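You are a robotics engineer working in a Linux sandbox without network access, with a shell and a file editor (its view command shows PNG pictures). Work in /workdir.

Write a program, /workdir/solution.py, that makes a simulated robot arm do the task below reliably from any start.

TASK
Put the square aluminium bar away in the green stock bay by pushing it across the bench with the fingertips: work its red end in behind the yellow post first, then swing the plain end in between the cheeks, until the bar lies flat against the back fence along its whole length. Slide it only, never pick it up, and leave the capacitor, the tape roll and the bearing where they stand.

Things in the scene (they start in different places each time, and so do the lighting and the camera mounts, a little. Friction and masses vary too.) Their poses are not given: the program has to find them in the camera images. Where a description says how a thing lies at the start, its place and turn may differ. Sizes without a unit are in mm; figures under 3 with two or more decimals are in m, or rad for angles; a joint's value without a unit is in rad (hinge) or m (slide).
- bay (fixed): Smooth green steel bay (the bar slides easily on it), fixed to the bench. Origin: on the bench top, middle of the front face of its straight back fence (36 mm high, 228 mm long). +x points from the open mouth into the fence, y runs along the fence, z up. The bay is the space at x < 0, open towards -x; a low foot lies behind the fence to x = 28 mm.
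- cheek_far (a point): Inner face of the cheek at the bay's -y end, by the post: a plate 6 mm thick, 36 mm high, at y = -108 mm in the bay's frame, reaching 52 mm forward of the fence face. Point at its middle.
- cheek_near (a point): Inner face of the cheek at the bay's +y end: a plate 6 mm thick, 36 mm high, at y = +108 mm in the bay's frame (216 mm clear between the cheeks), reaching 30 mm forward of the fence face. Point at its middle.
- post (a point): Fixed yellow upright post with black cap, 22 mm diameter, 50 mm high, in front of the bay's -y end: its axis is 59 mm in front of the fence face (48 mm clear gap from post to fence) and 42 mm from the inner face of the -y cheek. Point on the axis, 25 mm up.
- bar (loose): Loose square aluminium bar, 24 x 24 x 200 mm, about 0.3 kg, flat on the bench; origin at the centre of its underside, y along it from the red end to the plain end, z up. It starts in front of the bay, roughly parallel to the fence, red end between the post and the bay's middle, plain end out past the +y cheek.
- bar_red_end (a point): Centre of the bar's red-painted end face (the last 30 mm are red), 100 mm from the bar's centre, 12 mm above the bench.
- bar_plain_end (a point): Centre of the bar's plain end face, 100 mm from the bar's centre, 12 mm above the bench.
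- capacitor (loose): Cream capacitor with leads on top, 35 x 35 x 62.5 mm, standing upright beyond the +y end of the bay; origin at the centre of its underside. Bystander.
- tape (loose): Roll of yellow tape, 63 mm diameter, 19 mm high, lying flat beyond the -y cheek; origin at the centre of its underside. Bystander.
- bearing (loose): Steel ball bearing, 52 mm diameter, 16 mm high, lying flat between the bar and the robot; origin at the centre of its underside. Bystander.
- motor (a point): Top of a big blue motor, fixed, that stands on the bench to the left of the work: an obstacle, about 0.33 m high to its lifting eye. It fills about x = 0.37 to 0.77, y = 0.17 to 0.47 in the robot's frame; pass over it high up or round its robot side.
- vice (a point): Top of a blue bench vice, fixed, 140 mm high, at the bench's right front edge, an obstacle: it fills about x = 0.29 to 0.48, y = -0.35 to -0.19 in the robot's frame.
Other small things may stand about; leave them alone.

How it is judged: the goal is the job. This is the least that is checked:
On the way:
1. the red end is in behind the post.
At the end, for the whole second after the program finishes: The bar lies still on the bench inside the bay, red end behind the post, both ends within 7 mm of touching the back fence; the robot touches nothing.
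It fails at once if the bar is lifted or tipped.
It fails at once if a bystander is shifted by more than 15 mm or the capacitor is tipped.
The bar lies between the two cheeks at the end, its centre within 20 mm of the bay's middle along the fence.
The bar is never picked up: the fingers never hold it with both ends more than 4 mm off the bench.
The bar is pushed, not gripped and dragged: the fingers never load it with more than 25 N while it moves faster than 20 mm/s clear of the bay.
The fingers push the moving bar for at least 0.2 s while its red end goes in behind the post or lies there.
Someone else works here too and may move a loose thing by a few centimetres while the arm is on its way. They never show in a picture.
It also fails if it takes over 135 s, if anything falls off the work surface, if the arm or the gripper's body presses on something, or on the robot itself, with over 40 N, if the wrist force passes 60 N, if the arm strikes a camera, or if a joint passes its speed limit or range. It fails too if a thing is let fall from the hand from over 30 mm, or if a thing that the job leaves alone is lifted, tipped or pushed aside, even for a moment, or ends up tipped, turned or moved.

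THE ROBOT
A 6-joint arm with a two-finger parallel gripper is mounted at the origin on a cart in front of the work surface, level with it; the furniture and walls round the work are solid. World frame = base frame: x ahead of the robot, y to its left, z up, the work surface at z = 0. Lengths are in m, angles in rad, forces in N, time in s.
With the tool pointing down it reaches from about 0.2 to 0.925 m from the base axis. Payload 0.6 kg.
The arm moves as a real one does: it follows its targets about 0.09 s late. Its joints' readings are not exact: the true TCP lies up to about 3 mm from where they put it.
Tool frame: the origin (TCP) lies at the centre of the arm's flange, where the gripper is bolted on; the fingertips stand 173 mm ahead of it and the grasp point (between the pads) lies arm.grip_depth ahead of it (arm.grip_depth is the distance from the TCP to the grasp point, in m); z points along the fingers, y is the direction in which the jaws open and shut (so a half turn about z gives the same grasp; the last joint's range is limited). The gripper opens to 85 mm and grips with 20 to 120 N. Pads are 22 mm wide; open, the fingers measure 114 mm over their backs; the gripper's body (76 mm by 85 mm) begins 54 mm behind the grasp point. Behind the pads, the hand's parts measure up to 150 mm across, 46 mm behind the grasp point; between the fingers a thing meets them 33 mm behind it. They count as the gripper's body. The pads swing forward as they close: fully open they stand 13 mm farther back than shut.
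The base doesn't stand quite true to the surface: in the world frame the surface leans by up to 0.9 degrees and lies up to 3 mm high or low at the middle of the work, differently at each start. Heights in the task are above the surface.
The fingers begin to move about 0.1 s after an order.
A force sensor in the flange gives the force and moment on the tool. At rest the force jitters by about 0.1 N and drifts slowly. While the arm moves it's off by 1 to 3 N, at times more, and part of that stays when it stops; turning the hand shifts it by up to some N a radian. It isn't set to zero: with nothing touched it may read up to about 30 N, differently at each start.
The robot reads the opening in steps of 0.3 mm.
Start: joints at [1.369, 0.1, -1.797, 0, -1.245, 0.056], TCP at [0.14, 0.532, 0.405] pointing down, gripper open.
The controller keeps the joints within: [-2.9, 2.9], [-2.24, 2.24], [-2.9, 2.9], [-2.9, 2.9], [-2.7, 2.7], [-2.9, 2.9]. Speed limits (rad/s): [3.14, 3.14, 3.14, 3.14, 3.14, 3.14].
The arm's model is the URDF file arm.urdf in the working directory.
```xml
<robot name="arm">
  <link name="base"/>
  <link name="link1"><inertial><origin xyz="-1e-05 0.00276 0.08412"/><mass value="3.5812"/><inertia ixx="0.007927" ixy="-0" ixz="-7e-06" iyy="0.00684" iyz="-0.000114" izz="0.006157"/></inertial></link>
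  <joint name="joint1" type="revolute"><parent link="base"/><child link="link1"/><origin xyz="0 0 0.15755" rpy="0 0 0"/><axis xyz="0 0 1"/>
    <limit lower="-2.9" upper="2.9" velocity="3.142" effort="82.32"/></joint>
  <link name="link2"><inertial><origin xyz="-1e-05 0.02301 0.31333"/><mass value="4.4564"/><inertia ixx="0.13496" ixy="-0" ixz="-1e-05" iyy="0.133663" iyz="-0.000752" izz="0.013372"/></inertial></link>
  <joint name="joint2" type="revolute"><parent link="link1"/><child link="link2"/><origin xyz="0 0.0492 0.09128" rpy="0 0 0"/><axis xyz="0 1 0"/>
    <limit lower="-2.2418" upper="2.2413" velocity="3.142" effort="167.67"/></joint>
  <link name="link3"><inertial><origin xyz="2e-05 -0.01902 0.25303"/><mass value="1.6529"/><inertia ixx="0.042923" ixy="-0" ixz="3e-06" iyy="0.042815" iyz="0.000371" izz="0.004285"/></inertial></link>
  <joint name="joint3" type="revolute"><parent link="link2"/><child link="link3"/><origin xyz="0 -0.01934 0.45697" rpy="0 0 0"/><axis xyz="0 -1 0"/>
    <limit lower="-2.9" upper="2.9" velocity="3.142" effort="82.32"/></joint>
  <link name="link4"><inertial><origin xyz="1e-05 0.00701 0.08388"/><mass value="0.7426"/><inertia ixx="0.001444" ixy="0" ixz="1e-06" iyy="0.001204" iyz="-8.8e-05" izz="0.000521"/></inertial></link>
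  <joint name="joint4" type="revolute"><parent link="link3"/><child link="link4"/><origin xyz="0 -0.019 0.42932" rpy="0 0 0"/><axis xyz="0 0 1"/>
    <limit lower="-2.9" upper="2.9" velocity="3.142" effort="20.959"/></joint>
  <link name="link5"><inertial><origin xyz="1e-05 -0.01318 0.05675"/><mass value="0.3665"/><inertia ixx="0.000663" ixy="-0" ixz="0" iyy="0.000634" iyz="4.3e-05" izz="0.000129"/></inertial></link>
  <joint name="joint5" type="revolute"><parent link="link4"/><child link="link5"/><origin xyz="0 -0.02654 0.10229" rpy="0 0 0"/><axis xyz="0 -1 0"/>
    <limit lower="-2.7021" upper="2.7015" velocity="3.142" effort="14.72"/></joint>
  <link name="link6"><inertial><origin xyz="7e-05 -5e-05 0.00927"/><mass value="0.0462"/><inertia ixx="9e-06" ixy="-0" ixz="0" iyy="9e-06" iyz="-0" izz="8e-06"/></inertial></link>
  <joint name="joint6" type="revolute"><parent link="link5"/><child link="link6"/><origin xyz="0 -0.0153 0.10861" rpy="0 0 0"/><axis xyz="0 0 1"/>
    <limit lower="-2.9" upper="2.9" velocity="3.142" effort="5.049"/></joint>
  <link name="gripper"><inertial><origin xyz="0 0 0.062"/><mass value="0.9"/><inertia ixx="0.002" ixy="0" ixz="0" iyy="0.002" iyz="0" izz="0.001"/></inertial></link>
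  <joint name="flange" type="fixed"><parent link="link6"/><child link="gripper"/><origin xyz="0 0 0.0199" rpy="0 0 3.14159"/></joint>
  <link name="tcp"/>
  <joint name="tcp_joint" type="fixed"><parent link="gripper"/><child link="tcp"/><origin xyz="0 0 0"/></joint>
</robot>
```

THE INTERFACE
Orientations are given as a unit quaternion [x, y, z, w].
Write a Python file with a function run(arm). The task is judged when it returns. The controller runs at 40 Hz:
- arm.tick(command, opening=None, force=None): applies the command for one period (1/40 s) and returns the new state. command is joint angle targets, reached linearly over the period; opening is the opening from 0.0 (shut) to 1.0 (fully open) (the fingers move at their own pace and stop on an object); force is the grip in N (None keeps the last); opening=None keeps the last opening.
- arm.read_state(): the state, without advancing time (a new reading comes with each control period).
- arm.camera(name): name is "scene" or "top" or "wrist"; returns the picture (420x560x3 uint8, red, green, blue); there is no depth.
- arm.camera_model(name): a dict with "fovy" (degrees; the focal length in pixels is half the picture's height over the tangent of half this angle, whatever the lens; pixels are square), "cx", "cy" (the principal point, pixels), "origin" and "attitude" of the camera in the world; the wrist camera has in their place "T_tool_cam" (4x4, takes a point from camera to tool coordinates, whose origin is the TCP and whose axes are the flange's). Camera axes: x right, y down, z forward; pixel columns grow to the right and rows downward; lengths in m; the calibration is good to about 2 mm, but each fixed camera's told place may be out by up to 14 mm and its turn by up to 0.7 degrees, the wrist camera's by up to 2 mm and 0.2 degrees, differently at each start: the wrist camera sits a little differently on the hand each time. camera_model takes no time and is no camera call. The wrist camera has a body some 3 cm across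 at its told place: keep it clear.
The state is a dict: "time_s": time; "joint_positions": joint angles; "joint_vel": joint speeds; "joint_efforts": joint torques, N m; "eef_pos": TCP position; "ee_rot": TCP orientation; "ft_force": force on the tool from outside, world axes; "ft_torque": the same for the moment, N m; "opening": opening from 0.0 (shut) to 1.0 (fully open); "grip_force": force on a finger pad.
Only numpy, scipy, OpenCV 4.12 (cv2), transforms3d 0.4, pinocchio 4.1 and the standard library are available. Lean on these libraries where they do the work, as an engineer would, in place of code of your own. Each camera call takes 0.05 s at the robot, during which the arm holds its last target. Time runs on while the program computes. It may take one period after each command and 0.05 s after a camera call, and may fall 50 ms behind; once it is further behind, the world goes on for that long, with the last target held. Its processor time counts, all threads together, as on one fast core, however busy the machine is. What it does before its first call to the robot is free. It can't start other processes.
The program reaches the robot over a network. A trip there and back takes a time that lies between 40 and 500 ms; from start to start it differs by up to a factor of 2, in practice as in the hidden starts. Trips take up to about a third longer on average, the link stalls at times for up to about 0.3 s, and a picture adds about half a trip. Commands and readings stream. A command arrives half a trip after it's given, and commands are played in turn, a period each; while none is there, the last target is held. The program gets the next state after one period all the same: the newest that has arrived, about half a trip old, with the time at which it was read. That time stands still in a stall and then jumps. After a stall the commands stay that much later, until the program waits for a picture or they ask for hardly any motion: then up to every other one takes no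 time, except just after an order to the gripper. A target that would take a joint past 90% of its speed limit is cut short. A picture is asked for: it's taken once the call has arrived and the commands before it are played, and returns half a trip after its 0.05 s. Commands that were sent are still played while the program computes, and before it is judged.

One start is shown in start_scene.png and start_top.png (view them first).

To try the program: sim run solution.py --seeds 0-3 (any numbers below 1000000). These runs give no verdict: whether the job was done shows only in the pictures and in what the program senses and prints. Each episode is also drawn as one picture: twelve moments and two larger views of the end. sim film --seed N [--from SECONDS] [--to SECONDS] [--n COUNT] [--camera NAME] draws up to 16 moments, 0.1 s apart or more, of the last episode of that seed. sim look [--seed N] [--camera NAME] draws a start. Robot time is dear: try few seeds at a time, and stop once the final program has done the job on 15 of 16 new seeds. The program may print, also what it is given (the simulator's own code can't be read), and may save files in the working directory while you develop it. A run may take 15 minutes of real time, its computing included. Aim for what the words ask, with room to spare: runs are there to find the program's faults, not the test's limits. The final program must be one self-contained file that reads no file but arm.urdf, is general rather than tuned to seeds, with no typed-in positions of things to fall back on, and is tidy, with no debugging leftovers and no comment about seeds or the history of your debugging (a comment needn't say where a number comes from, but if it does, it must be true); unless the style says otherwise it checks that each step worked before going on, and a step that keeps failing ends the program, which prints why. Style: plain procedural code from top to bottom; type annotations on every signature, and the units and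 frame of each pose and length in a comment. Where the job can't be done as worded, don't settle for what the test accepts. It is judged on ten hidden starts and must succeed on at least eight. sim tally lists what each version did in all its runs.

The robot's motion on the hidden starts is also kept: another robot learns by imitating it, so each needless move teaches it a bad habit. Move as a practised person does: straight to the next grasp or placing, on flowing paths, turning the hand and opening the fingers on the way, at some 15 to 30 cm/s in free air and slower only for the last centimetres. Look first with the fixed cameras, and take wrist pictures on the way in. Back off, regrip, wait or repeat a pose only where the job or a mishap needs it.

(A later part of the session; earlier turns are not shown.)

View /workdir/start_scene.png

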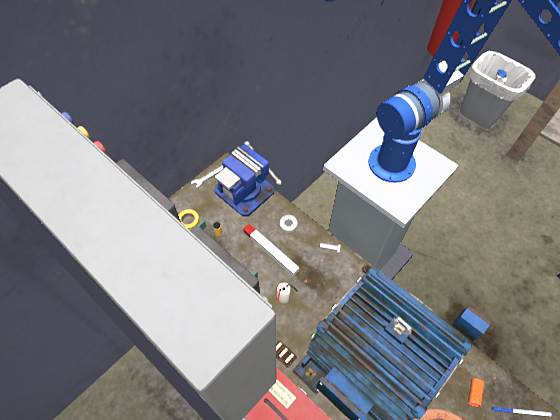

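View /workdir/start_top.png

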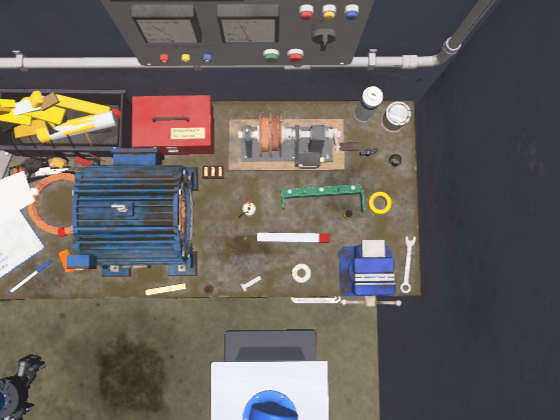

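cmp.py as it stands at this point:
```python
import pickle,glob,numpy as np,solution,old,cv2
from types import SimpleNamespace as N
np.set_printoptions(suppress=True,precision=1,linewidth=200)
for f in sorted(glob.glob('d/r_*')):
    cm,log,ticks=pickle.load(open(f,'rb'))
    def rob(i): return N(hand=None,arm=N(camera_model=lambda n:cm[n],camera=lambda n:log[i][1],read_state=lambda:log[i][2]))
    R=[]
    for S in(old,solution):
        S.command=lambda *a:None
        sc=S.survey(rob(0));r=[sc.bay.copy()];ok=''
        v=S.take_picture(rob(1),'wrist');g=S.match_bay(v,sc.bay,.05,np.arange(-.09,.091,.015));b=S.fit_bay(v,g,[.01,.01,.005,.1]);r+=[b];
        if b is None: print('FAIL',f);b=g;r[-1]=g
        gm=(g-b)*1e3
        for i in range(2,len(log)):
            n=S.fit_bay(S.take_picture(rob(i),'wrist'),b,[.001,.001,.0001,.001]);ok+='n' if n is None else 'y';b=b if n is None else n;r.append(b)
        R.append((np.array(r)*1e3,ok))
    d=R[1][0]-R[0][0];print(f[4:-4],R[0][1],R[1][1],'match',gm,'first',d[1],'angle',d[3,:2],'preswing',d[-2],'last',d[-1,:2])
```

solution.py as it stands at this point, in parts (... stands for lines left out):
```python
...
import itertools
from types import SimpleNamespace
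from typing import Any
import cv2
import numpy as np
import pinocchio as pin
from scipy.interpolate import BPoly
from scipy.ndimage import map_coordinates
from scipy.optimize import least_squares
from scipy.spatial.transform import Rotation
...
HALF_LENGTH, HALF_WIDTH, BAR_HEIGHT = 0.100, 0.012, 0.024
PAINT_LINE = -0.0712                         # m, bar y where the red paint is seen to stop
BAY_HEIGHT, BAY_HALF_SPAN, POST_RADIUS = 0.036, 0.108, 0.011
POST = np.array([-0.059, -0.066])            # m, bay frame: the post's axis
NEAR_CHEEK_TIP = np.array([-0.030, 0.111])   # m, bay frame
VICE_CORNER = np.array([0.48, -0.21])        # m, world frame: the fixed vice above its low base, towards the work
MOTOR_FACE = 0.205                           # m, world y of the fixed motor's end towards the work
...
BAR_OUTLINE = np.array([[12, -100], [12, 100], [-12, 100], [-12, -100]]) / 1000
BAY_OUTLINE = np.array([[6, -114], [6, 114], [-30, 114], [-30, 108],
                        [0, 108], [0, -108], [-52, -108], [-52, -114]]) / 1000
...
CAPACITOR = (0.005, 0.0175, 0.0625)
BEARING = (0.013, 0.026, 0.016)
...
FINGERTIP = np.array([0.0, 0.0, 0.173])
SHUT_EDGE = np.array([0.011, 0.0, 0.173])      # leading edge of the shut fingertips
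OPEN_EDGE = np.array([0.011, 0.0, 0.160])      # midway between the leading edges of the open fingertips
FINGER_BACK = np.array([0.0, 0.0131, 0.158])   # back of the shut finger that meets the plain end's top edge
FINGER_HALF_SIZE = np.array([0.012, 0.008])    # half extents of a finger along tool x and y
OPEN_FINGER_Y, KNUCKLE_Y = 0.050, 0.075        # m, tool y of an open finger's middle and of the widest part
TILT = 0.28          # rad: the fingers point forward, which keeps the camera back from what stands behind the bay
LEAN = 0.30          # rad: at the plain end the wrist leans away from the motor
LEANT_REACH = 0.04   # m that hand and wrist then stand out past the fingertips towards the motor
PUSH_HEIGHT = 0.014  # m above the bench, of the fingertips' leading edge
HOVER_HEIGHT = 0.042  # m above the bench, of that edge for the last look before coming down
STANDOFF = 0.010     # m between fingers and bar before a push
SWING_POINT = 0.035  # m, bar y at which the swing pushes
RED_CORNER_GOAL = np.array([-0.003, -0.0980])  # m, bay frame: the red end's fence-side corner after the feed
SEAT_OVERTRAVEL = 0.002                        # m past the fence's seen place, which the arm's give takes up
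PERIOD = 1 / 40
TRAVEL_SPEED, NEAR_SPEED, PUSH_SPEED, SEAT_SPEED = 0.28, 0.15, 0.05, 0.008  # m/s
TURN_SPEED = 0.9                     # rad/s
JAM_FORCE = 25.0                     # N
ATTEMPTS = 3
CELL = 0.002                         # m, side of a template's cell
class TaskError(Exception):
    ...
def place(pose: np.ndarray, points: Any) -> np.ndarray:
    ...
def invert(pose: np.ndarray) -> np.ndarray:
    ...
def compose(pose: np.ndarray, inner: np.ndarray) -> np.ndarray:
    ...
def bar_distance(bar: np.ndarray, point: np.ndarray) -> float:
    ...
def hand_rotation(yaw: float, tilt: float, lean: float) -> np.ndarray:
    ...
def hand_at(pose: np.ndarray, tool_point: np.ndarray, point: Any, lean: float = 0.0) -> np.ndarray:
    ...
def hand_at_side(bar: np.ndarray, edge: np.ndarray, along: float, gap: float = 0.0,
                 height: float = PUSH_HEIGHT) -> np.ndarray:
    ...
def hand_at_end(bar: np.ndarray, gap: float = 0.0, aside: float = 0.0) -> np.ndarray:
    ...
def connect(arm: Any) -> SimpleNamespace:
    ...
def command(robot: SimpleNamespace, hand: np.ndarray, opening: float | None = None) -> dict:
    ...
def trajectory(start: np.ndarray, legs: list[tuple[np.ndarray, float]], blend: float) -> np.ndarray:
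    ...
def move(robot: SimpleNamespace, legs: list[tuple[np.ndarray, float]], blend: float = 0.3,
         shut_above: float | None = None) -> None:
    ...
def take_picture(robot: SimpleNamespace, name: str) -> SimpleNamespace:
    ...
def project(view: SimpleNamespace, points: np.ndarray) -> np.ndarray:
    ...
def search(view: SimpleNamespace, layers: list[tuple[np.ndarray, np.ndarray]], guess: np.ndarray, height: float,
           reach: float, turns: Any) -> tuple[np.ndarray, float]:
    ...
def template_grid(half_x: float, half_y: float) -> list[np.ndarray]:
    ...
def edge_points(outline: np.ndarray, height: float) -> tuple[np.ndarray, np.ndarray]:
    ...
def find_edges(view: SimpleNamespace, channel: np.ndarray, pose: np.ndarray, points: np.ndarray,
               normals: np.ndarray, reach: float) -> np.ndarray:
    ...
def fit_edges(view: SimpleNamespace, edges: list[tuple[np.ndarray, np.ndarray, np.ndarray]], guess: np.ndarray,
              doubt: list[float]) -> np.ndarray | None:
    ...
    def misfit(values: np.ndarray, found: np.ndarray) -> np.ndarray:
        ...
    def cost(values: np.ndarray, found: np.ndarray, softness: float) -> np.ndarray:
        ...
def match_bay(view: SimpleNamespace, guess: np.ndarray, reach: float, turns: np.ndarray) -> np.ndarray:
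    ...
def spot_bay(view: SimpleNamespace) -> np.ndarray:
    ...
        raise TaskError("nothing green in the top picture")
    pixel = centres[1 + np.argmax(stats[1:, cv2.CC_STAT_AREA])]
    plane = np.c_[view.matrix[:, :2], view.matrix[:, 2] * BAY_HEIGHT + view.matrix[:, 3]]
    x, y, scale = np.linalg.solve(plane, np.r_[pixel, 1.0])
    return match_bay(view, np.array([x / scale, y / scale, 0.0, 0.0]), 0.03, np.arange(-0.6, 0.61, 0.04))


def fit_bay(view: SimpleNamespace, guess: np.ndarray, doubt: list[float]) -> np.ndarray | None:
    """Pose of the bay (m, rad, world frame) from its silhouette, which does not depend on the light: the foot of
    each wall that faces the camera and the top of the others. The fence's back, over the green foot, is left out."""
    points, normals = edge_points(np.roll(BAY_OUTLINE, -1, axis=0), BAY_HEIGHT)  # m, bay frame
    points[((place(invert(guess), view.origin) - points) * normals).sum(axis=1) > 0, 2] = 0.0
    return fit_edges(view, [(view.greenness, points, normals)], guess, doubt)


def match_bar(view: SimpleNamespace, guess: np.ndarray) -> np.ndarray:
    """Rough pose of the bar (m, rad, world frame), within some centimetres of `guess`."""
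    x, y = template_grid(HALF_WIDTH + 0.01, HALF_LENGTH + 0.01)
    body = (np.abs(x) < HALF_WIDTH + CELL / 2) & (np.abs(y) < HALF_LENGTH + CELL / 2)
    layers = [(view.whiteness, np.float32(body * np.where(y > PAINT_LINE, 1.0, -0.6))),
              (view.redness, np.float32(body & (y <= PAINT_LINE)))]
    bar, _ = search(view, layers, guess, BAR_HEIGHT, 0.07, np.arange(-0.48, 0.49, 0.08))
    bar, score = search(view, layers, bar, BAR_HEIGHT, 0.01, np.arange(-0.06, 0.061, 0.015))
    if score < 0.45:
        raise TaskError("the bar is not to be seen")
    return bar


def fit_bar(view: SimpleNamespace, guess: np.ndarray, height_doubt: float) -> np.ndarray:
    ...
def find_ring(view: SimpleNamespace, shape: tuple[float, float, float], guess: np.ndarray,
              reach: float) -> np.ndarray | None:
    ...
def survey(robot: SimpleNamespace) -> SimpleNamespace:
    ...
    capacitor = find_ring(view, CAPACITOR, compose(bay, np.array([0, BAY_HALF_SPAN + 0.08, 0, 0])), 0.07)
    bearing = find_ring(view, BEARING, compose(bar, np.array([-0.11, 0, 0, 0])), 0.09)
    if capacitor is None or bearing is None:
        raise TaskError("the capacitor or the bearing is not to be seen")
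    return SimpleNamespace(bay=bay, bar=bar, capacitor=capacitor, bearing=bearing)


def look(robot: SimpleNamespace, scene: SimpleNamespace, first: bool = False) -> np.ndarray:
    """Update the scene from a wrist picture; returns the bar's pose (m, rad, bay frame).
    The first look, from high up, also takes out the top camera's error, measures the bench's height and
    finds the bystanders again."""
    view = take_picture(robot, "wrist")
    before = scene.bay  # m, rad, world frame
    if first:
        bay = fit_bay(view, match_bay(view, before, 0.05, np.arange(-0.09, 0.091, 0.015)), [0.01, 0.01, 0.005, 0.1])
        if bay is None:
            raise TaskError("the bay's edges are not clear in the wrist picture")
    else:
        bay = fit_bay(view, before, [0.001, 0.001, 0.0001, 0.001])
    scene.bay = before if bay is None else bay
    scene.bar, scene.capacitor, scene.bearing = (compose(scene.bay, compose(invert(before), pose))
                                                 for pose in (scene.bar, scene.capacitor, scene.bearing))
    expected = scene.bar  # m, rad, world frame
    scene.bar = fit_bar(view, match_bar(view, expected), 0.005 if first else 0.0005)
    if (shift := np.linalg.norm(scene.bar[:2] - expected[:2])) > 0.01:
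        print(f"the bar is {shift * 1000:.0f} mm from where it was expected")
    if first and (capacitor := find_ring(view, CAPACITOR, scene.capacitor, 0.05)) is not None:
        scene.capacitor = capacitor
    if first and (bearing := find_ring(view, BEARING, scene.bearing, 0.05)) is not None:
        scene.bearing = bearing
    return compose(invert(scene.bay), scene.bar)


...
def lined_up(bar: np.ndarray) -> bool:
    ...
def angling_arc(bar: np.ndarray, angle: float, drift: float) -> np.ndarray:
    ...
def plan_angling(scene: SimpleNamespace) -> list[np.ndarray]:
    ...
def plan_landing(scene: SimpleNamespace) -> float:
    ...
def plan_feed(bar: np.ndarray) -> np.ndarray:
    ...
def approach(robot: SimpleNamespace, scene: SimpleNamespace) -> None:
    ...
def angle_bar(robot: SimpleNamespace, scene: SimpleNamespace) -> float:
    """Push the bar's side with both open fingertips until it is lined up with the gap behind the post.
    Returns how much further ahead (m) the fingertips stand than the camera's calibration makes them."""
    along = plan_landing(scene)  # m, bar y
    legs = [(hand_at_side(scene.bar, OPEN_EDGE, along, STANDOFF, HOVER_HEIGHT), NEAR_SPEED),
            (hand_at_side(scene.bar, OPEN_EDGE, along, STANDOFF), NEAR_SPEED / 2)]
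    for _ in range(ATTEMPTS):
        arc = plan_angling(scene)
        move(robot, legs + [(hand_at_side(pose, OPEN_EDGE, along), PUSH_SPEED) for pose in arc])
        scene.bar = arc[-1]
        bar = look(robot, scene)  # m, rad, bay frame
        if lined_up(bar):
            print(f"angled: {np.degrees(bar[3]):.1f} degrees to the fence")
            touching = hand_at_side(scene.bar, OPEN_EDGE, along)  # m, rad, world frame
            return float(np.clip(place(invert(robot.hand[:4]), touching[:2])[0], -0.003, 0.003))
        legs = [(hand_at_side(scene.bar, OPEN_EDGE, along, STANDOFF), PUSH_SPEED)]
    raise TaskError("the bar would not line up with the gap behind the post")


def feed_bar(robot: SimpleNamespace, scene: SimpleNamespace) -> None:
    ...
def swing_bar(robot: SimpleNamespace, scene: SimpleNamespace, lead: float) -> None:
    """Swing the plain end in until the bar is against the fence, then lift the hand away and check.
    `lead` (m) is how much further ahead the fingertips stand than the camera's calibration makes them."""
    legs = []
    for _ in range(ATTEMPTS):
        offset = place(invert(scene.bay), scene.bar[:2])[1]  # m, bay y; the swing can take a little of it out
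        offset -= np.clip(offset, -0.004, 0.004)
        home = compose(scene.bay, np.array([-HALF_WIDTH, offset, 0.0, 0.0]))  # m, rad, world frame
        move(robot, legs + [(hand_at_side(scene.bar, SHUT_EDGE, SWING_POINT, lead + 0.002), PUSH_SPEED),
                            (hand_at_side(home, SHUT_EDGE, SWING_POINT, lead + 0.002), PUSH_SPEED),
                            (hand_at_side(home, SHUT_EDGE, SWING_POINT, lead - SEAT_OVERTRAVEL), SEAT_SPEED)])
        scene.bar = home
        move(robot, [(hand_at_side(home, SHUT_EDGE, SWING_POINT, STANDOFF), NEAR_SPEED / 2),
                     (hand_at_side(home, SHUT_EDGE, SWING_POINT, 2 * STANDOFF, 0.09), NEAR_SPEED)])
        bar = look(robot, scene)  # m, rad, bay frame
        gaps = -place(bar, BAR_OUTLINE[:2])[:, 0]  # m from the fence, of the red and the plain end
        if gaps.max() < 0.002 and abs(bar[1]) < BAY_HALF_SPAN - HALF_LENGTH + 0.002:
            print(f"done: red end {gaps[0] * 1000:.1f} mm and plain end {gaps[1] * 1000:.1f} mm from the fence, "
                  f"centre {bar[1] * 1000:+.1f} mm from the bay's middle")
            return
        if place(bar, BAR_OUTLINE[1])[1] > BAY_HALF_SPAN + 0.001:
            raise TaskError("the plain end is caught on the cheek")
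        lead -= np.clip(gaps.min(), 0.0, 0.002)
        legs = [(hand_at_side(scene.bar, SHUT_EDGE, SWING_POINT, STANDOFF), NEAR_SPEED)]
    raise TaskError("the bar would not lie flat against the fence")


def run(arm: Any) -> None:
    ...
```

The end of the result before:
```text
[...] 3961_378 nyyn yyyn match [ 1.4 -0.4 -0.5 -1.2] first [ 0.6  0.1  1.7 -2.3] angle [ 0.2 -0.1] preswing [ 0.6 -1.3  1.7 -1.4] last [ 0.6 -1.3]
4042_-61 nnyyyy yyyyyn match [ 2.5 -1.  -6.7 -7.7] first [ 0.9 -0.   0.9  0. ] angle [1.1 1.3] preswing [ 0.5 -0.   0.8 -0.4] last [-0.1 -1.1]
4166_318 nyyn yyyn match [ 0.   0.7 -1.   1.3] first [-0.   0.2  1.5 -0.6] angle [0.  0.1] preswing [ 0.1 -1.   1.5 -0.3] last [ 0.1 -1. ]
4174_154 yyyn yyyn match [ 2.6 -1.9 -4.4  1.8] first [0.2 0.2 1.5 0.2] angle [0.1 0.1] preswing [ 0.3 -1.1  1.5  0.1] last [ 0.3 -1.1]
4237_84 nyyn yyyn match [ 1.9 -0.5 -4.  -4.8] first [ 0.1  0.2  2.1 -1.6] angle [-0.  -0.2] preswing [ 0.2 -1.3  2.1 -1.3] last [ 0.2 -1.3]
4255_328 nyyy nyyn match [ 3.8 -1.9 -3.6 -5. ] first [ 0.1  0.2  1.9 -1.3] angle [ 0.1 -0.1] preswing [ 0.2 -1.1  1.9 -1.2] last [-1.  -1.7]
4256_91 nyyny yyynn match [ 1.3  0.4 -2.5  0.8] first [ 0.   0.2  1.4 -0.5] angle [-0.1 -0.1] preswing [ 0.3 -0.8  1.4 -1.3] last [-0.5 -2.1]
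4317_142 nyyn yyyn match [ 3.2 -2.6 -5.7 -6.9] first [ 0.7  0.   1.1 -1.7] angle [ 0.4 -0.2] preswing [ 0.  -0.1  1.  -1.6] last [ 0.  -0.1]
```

```bash
cd /workdir; python - <<'E'
s=open('/workdir/solution.py').read()
a=s.index("def fit_bay");b=s.index("def match_bar")
s=s[:a]+'''def fit_bay(view: SimpleNamespace, guess: np.ndarray, doubt: list[float]) -> np.ndarray | None:
    """Pose of the bay (m, rad, world frame) from its rim, leaving out the fence's back edge over the green foot.
    Where the light makes the walls as bright as the rim, the less exact silhouette serves instead."""
    points, normals = edge_points(np.roll(BAY_OUTLINE, -1, axis=0), BAY_HEIGHT)  # m, bay frame
    rim_green = np.maximum(view.green - 0.7 * view.red, 15)  # shaded walls come out like the bench
    if (bay := fit_edges(view, [(rim_green, points, normals)], guess, doubt)) is not None:
        return bay
    facing_camera = ((place(invert(guess), view.origin) - points) * normals).sum(axis=1) > 0
    points[facing_camera, 2] = 0.0
    return fit_edges(view, [(view.greenness, points, normals)], guess, doubt)


'''+s[b:]
open('/workdir/solution.py','w').write(s)
E
python cmp.py; awk 'length>120' solution.py; python synth.py | tail -1; sim run solution.py --seeds 100-107 | grep -v drawn
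```

```text
3735_108 nyyn nyyy match [ 2.2 -1.7 -5.6 -7.3] first [0. 0. 0. 0.] angle [-0.  0.] preswing [-0. -0. -0. -0.] last [1.9 0.6]
3755_88 nyyy nyyy match [-0.2  0.7  1.4 -2.9] first [0. 0. 0. 0.] angle [0. 0.] preswing [0. 0. 0. 0.] last [0. 0.]
3758_33 nyyn yyyn match [ 2.9  0.1 -3.8  2.7] first [ 0. -0.  0. -0.] angle [0. 0.] preswing [0.  0.  0.  0.3] last [0. 0.]
3917_283 nyyn nyyn match [ 2.8 -1.  -0.5 -7.1] first [ 0. -0. -0. -0.] angle [-0. -0.] preswing [-0.  0. -0. -0.] last [-0.  0.]
3918_494 nyyn yyyy match [ 1.9 -0.1  1.2 -2.6] first [ 0. -0. -0. -0.] angle [-0.  0.] preswing [-0.  -0.  -0.  -0.2] last [1.7 0.7]
3961_378 nyyn yyyy match [ 2.  -0.3  1.2 -3.5] first [ 0. -0. -0.  0.] angle [0. 0.] preswing [ 0. -0.  0.  0.] last [1.3 0.8]
4042_-61 nnyyyy yyyyyy match [ 3.4 -1.  -5.9 -7.7] first [ 0. -0. -0. -0.] angle [1.5 1.4] preswing [0.  0.  0.  0.3] last [0. 0.]
4166_318 nyyn yyyy match [-0.   0.9  0.5  0.7] first [0. 0. 0. 0.] angle [0. 0.] preswing [-0. -0.  0.  0.] last [1.7 0.7]
4174_154 yyyn yyyy match [ 2.8 -1.8 -2.9  2. ] first [ 0. -0. -0.  0.] angle [ 0. -0.] preswing [ 0.  0. -0.  0.] last [1.4 0.7]
4237_84 nyyn yyyy match [ 2.1 -0.4 -2.  -6.3] first [ 0. -0. -0. -0.] angle [0. 0.] preswing [ 0.  -0.   0.   0.1] last [0.5 0.4]
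4255_328 nyyy nyyy match [ 3.9 -1.7 -1.7 -6.3] first [ 0. -0. -0.  0.] angle [0. 0.] preswing [ 0.  0. -0.  0.] last [-0. -0.]
4256_91 nyyny yyyny match [ 1.3  0.6 -1.1  0.3] first [ 0. -0. -0.  0.] angle [-0.  0.] preswing [-0.   0.  -0.  -0.1] last [ 0. -0.]
4317_142 nyyn yyyy match [ 3.9 -2.6 -4.7 -8.6] first [ 0. -0. -0. -0.] angle [0. 0.] preswing [ 0.  -0.   0.   0.1] last [2.  0.4]
Counter({'ok': 226, 'there is no room to angle the bar towards the gap behind the post': 6})
seed 100: ran (19.57 s, 0.17 s of it while the program computed)
  peaks (forces smoothed over 0.04 s; joint_speed as a share of its limit): {'wrist_N': 6.81, 'joint_speed': 0.37}
  printed:
    angled: 12.9 degrees to the fence
    fed: red end behind the post, 11.0 mm from the far cheek
    done: red end 1.2 mm and plain end 0.8 mm from the fence, centre +0.1 mm from the bay's middle
seed 101: ran (21.13 s, 0.29 s of it while the program computed)
  peaks (forces smoothed over 0.04 s; joint_speed as a share of its limit): {'wrist_N': 5.19, 'joint_speed': 0.37}
  printed:
    angled: 12.9 degrees to the fence
    fed: red end behind the post, 9.8 mm from the far cheek
    done: red end 1.3 mm and plain end 0.7 mm from the fence, centre +0.2 mm from the bay's middle
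seed 102: ran (20.04 s, 0.21 s of it while the program computed)
  peaks (forces smoothed over 0.04 s; joint_speed as a share of its limit): {'wrist_N': 5.82, 'joint_speed': 0.34}
  printed:
    angled: 13.0 degrees to the fence
    fed: red end behind the post, 10.2 mm from the far cheek
    done: red end 0.7 mm and plain end 0.8 mm from the fence, centre +0.4 mm from the bay's middle
seed 103: ran (21.61 s, 0.23 s of it while the program computed)
  peaks (forces smoothed over 0.04 s; joint_speed as a share of its limit): {'wrist_N': 3.92, 'joint_speed': 0.37}
  printed:
    angled: 12.9 degrees to the fence
    fed: red end behind the post, 9.0 mm from the far cheek
    done: red end -0.2 mm and plain end -0.5 mm from the fence, centre +0.7 mm from the bay's middle
seed 104: ran (20.78 s, 0.21 s of it while the program computed)
  peaks (forces smoothed over 0.04 s; joint_speed as a share of its limit): {'wrist_N': 6.37, 'joint_speed': 0.36}
  printed:
    angled: 13.0 degrees to the fence
    fed: red end behind the post, 11.6 mm from the far cheek
    done: red end -0.7 mm and plain end -0.8 mm from the fence, centre +0.8 mm from the bay's middle
seed 105: ran (20.02 s, 0.12 s of it while the program computed)
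  peaks (forces smoothed over 0.04 s; joint_speed as a share of its limit): {'wrist_N': 6.57, 'joint_speed': 0.33}
  printed:
    angled: 13.1 degrees to the fence
    fed: red end behind the post, 8.8 mm from the far cheek
    done: red end 1.0 mm and plain end 0.6 mm from the fence, centre +0.5 mm from the bay's middle
seed 106: ran (21.55 s, 0.17 s of it while the program computed)
  peaks (forces smoothed over 0.04 s; joint_speed as a share of its limit): {'wrist_N': 4.07, 'joint_speed': 0.38}
  printed:
    angled: 12.9 degrees to the fence
    fed: red end behind the post, 9.9 mm from the far cheek
    done: red end -0.2 mm and plain end 0.1 mm from the fence, centre -0.2 mm from the bay's middle
seed 107: ran (21.15 s, 0.15 s of it while the program computed)
  peaks (forces smoothed over 0.04 s; joint_speed as a share of its limit): {'wrist_N': 5.21, 'joint_speed': 0.42}
  printed:
    angled: 13.1 degrees to the fence
    fed: red end behind the post, 10.1 mm from the far cheek
    done: red end 1.1 mm and plain end 0.8 mm from the fence, centre -0.3 mm from the bay's middle
8 run
```

```bash
cd /workdir; python - <<'E'
s=open('/workdir/solution.py').read()
def rep(a,b):
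    global s
    assert a in s,a
    s=s.replace(a,b)
rep("first: bool = False) -> np.ndarray:","first: bool = False, keep_bay: bool = False) -> np.ndarray:")
rep("finds the bystanders again.","finds the bystanders again. `keep_bay` is for when the bar hides the fence's face.")
rep("        bay = fit_bay(view, before, [","        bay = None if keep_bay else fit_bay(view, before, [")
rep('''        bar = look(robot, scene)  # m, rad, bay frame
        gaps''','''        bar = look(robot, scene, keep_bay=True)  # m, rad, bay frame
        gaps''')
open('/workdir/solution.py','w').write(s)
E
awk 'length>120' solution.py; sim run solution.py --seeds 200-207 | grep -v -E "printed"
```

```text
seed 200: ran (19.67 s, 0.12 s of it while the program computed)
  peaks (forces smoothed over 0.04 s; joint_speed as a share of its limit): {'wrist_N': 5.84, 'joint_speed': 0.33}
    angled: 13.0 degrees to the fence
    fed: red end behind the post, 10.0 mm from the far cheek
    done: red end -0.2 mm and plain end -0.4 mm from the fence, centre +1.1 mm from the bay's middle
seed 201: ran (20.17 s, 0.12 s of it while the program computed)
  peaks (forces smoothed over 0.04 s; joint_speed as a share of its limit): {'wrist_N': 4.8, 'joint_speed': 0.36}
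    angled: 12.8 degrees to the fence
    fed: red end behind the post, 9.8 mm from the far cheek
    done: red end -0.7 mm and plain end -0.5 mm from the fence, centre +0.1 mm from the bay's middle
seed 202: ran (20.22 s, 0.12 s of it while the program computed)
  peaks (forces smoothed over 0.04 s; joint_speed as a share of its limit): {'wrist_N': 4.6, 'joint_speed': 0.38}
    angled: 13.0 degrees to the fence
    fed: red end behind the post, 11.3 mm from the far cheek
    done: red end -0.6 mm and plain end -0.9 mm from the fence, centre +0.1 mm from the bay's middle
seed 203: ran (20.18 s, 0.18 s of it while the program computed)
  peaks (forces smoothed over 0.04 s; joint_speed as a share of its limit): {'wrist_N': 6.12, 'joint_speed': 0.35}
    angled: 12.9 degrees to the fence
    fed: red end behind the post, 9.7 mm from the far cheek
    done: red end -0.1 mm and plain end -0.8 mm from the fence, centre -0.2 mm from the bay's middle
seed 204: ran (21.98 s, 0.12 s of it while the program computed)
  peaks (forces smoothed over 0.04 s; joint_speed as a share of its limit): {'wrist_N': 6.32, 'joint_speed': 0.35}
    angled: 13.1 degrees to the fence
    fed: red end behind the post, 10.8 mm from the far cheek
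    done: red end -0.1 mm and plain end -0.2 mm from the fence, centre +0.4 mm from the bay's middle
seed 205: ran (21.88 s, 0.25 s of it while the program computed)
  peaks (forces smoothed over 0.04 s; joint_speed as a share of its limit): {'wrist_N': 6.34, 'joint_speed': 0.37}
    angled: 12.8 degrees to the fence
    fed: red end behind the post, 11.9 mm from the far cheek
    done: red end -0.1 mm and plain end -0.1 mm from the fence, centre +2.2 mm from the bay's middle
seed 206: ran (21.33 s, 0.1 s of it while the program computed)
  peaks (forces smoothed over 0.04 s; joint_speed as a share of its limit): {'wrist_N': 5.24, 'joint_speed': 0.39}
    angled: 13.0 degrees to the fence
    fed: red end behind the post, 9.7 mm from the far cheek
    done: red end -0.6 mm and plain end -0.9 mm from the fence, centre +0.4 mm from the bay's middle
seed 207: ran (19.36 s)
  peaks (forces smoothed over 0.04 s; joint_speed as a share of its limit): {'wrist_N': 5.66, 'joint_speed': 0.36}
    angled: 12.8 degrees to the fence
    fed: red end behind the post, 11.2 mm from the far cheek
    done: red end -0.4 mm and plain end -0.8 mm from the fence, centre +0.6 mm from the bay's middle
seed 200 drawn, picture: /workdir/pics/film_33_200.png
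seed 201 drawn, picture: /workdir/pics/film_33_201.png
seed 202 drawn, picture: /workdir/pics/film_33_202.png
seed 203 drawn, picture: /workdir/pics/film_33_203.png
seed 204 drawn, picture: /workdir/pics/film_33_204.png
seed 205 drawn, picture: /workdir/pics/film_33_205.png
seed 206 drawn, picture: /workdir/pics/film_33_206.png
seed 207 drawn, picture: /workdir/pics/film_33_207.png
8 run
```

```bash
cd /workdir; sim run solution.py --seeds 208-215 | grep -v -E "printed|drawn"; python - <<'E'
import cv2,glob,numpy as np
for k,(a,b) in enumerate(((200,208),(208,216))):
    L=[]
    for s in range(a,b):
        i=cv2.imread(sorted(glob.glob(f'pics/film_*_{s}.png'))[-1]);w=i[760:990,:600];t=cv2.resize(i[830:990,820:1030],(302,230),interpolation=cv2.INTER_CUBIC)
        x=np.hstack([w,t]);cv2.putText(x,str(s),(5,20),0,.7,(0,255,255),2);L.append(x)
    cv2.imwrite(f'z{k}.png',np.vstack([np.hstack(L[j:j+2]) for j in range(0,8,2)]))
E
sim tally solution.py | tail -8; grep -n -i -E "seed|debug|print\(" solution.py
```

View /workdir/z0.png

View /workdir/z1.png

```text
seed 208: ran (19.81 s, 0.17 s of it while the program computed)
  peaks (forces smoothed over 0.04 s; joint_speed as a share of its limit): {'wrist_N': 5.76, 'joint_speed': 0.37}
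    angled: 13.0 degrees to the fence
    fed: red end behind the post, 9.8 mm from the far cheek
    done: red end -0.2 mm and plain end -0.3 mm from the fence, centre -0.2 mm from the bay's middle
seed 209: ran (22.08 s, 0.17 s of it while the program computed)
  peaks (forces smoothed over 0.04 s; joint_speed as a share of its limit): {'wrist_N': 6.26, 'joint_speed': 0.36}
    angled: 13.0 degrees to the fence
    fed: red end behind the post, 11.6 mm from the far cheek
    done: red end -0.3 mm and plain end -0.9 mm from the fence, centre +1.4 mm from the bay's middle
seed 210: ran (21.89 s, 0.19 s of it while the program computed)
  peaks (forces smoothed over 0.04 s; joint_speed as a share of its limit): {'wrist_N': 6.42, 'joint_speed': 0.38}
    angled: 13.0 degrees to the fence
    fed: red end behind the post, 9.8 mm from the far cheek
    done: red end -0.2 mm and plain end -0.9 mm from the fence, centre -0.5 mm from the bay's middle
seed 211: ran (20.38 s, 0.18 s of it while the program computed)
  peaks (forces smoothed over 0.04 s; joint_speed as a share of its limit): {'wrist_N': 5.33, 'joint_speed': 0.4}
    angled: 12.8 degrees to the fence
    fed: red end behind the post, 9.6 mm from the far cheek
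    done: red end -0.6 mm and plain end -0.5 mm from the fence, centre +0.1 mm from the bay's middle
seed 212: ran (20.29 s, 0.19 s of it while the program computed)
  peaks (forces smoothed over 0.04 s; joint_speed as a share of its limit): {'wrist_N': 2.98, 'joint_speed': 0.38}
    angled: 12.9 degrees to the fence
    fed: red end behind the post, 11.3 mm from the far cheek
    done: red end -0.1 mm and plain end -1.0 mm from the fence, centre +0.2 mm from the bay's middle
seed 213: ran (22.14 s, 0.19 s of it while the program computed)
  peaks (forces smoothed over 0.04 s; joint_speed as a share of its limit): {'wrist_N': 5.67, 'joint_speed': 0.38}
    angled: 12.7 degrees to the fence
    fed: red end behind the post, 10.0 mm from the far cheek
    done: red end -0.8 mm and plain end -1.1 mm from the fence, centre -0.0 mm from the bay's middle
seed 214: ran (21.23 s, 0.12 s of it while the program computed)
  peaks (forces smoothed over 0.04 s; joint_speed as a share of its limit): {'wrist_N': 6.06, 'joint_speed': 0.4}
    angled: 12.8 degrees to the fence
    fed: red end behind the post, 8.7 mm from the far cheek
    done: red end -0.0 mm and plain end -0.1 mm from the fence, centre +0.1 mm from the bay's middle
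seed 215: ran (19.7 s, 0.14 s of it while the program computed)
  peaks (forces smoothed over 0.04 s; joint_speed as a share of its limit): {'wrist_N': 4.79, 'joint_speed': 0.38}
    angled: 13.0 degrees to the fence
    fed: red end behind the post, 10.0 mm from the far cheek
    done: red end -0.3 mm and plain end -0.7 mm from the fence, centre +0.4 mm from the bay's middle
8 run
version 3, dev.py: 1 runs, on seeds 4; peak wrist force 3 N, highest fall 0 mm, largest shift of a thing to be left alone 0 mm
version 4, dev.py: 4 runs, on seeds 0-3; peak wrist force 12 N, highest fall 0 mm, largest shift of a thing to be left alone 0 mm
version 5, dev.py: 6 runs, on seeds 10-15; peak wrist force 7 N, highest fall 0 mm, largest shift of a thing to be left alone 0 mm
version 6, fa.py: 1 runs, on seeds 20; peak wrist force 6 N, highest fall 0 mm, largest shift of a thing to be left alone 0 mm
version 7, fb.py: 1 runs, on seeds 21; peak wrist force 2 N, highest fall 0 mm, largest shift of a thing to be left alone 0 mm
version 8, fb.py: 1 runs, on seeds 21; peak wrist force 6 N, highest fall 0 mm, largest shift of a thing to be left alone 0 mm
version 9, solution.py: 8 runs, on seeds 100-107; peak wrist force 7 N, highest fall 0 mm, largest shift of a thing to be left alone 0 mm
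version 10, solution.py as it stands: 16 runs, on seeds 200-215; peak wrist force 6 N, highest fall 0 mm, largest shift of a thing to be left alone 0 mm
403:        print(f"the bar is {shift * 1000:.0f} mm from where it was expected")
513:            print(f"angled: {np.degrees(bar[3]):.1f} degrees to the fence")
543:            print(f"fed: red end behind the post, {(red_corner[1] + BAY_HALF_SPAN) * 1000:.1f} mm from the far cheek")
565:            print(f"done: red end {gaps[0] * 1000:.1f} mm and plain end {gaps[1] * 1000:.1f} mm from the fence, "
586:        print(f"stopped: {error}")
```

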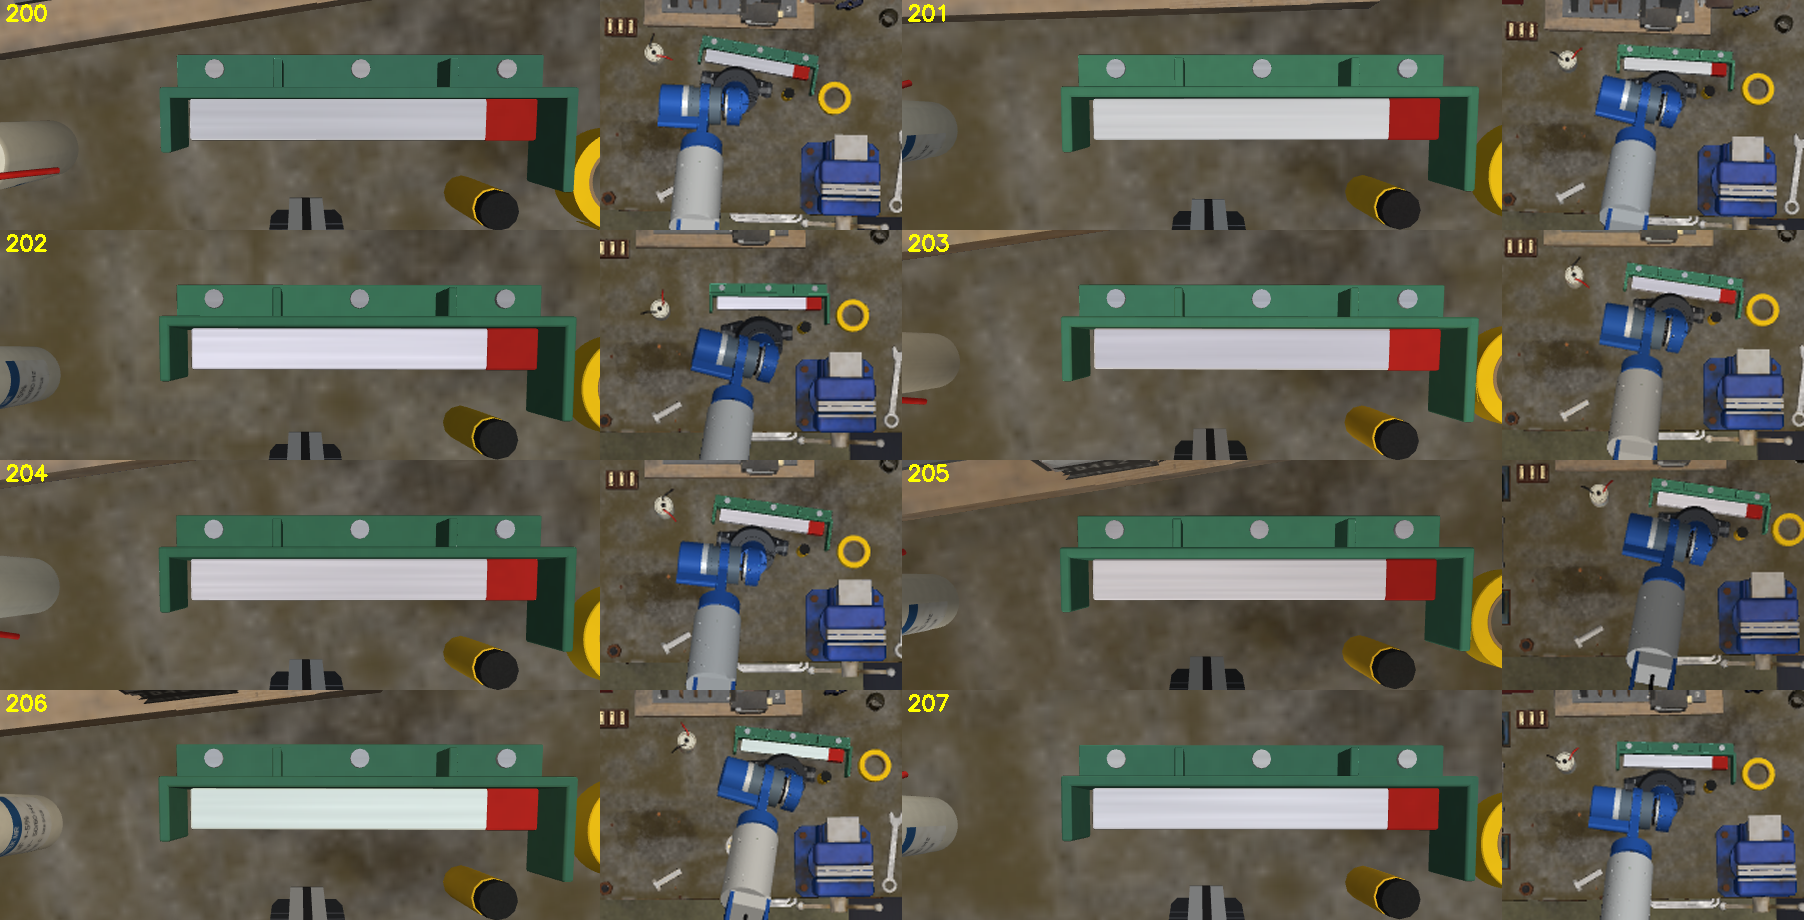

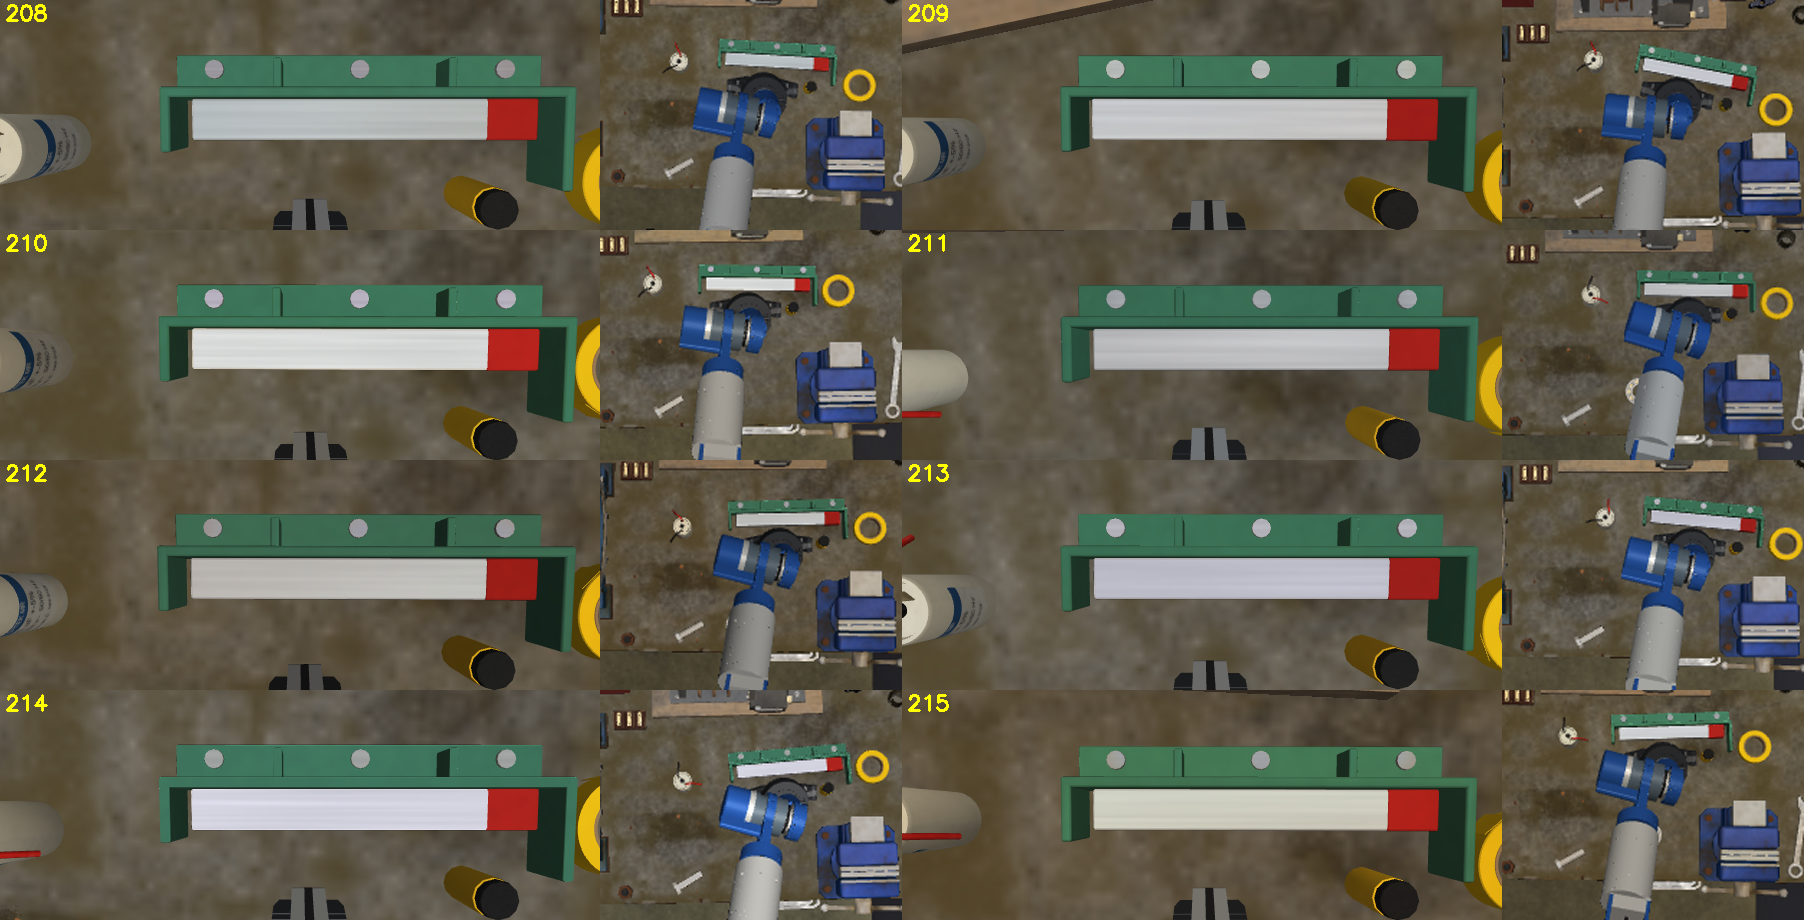

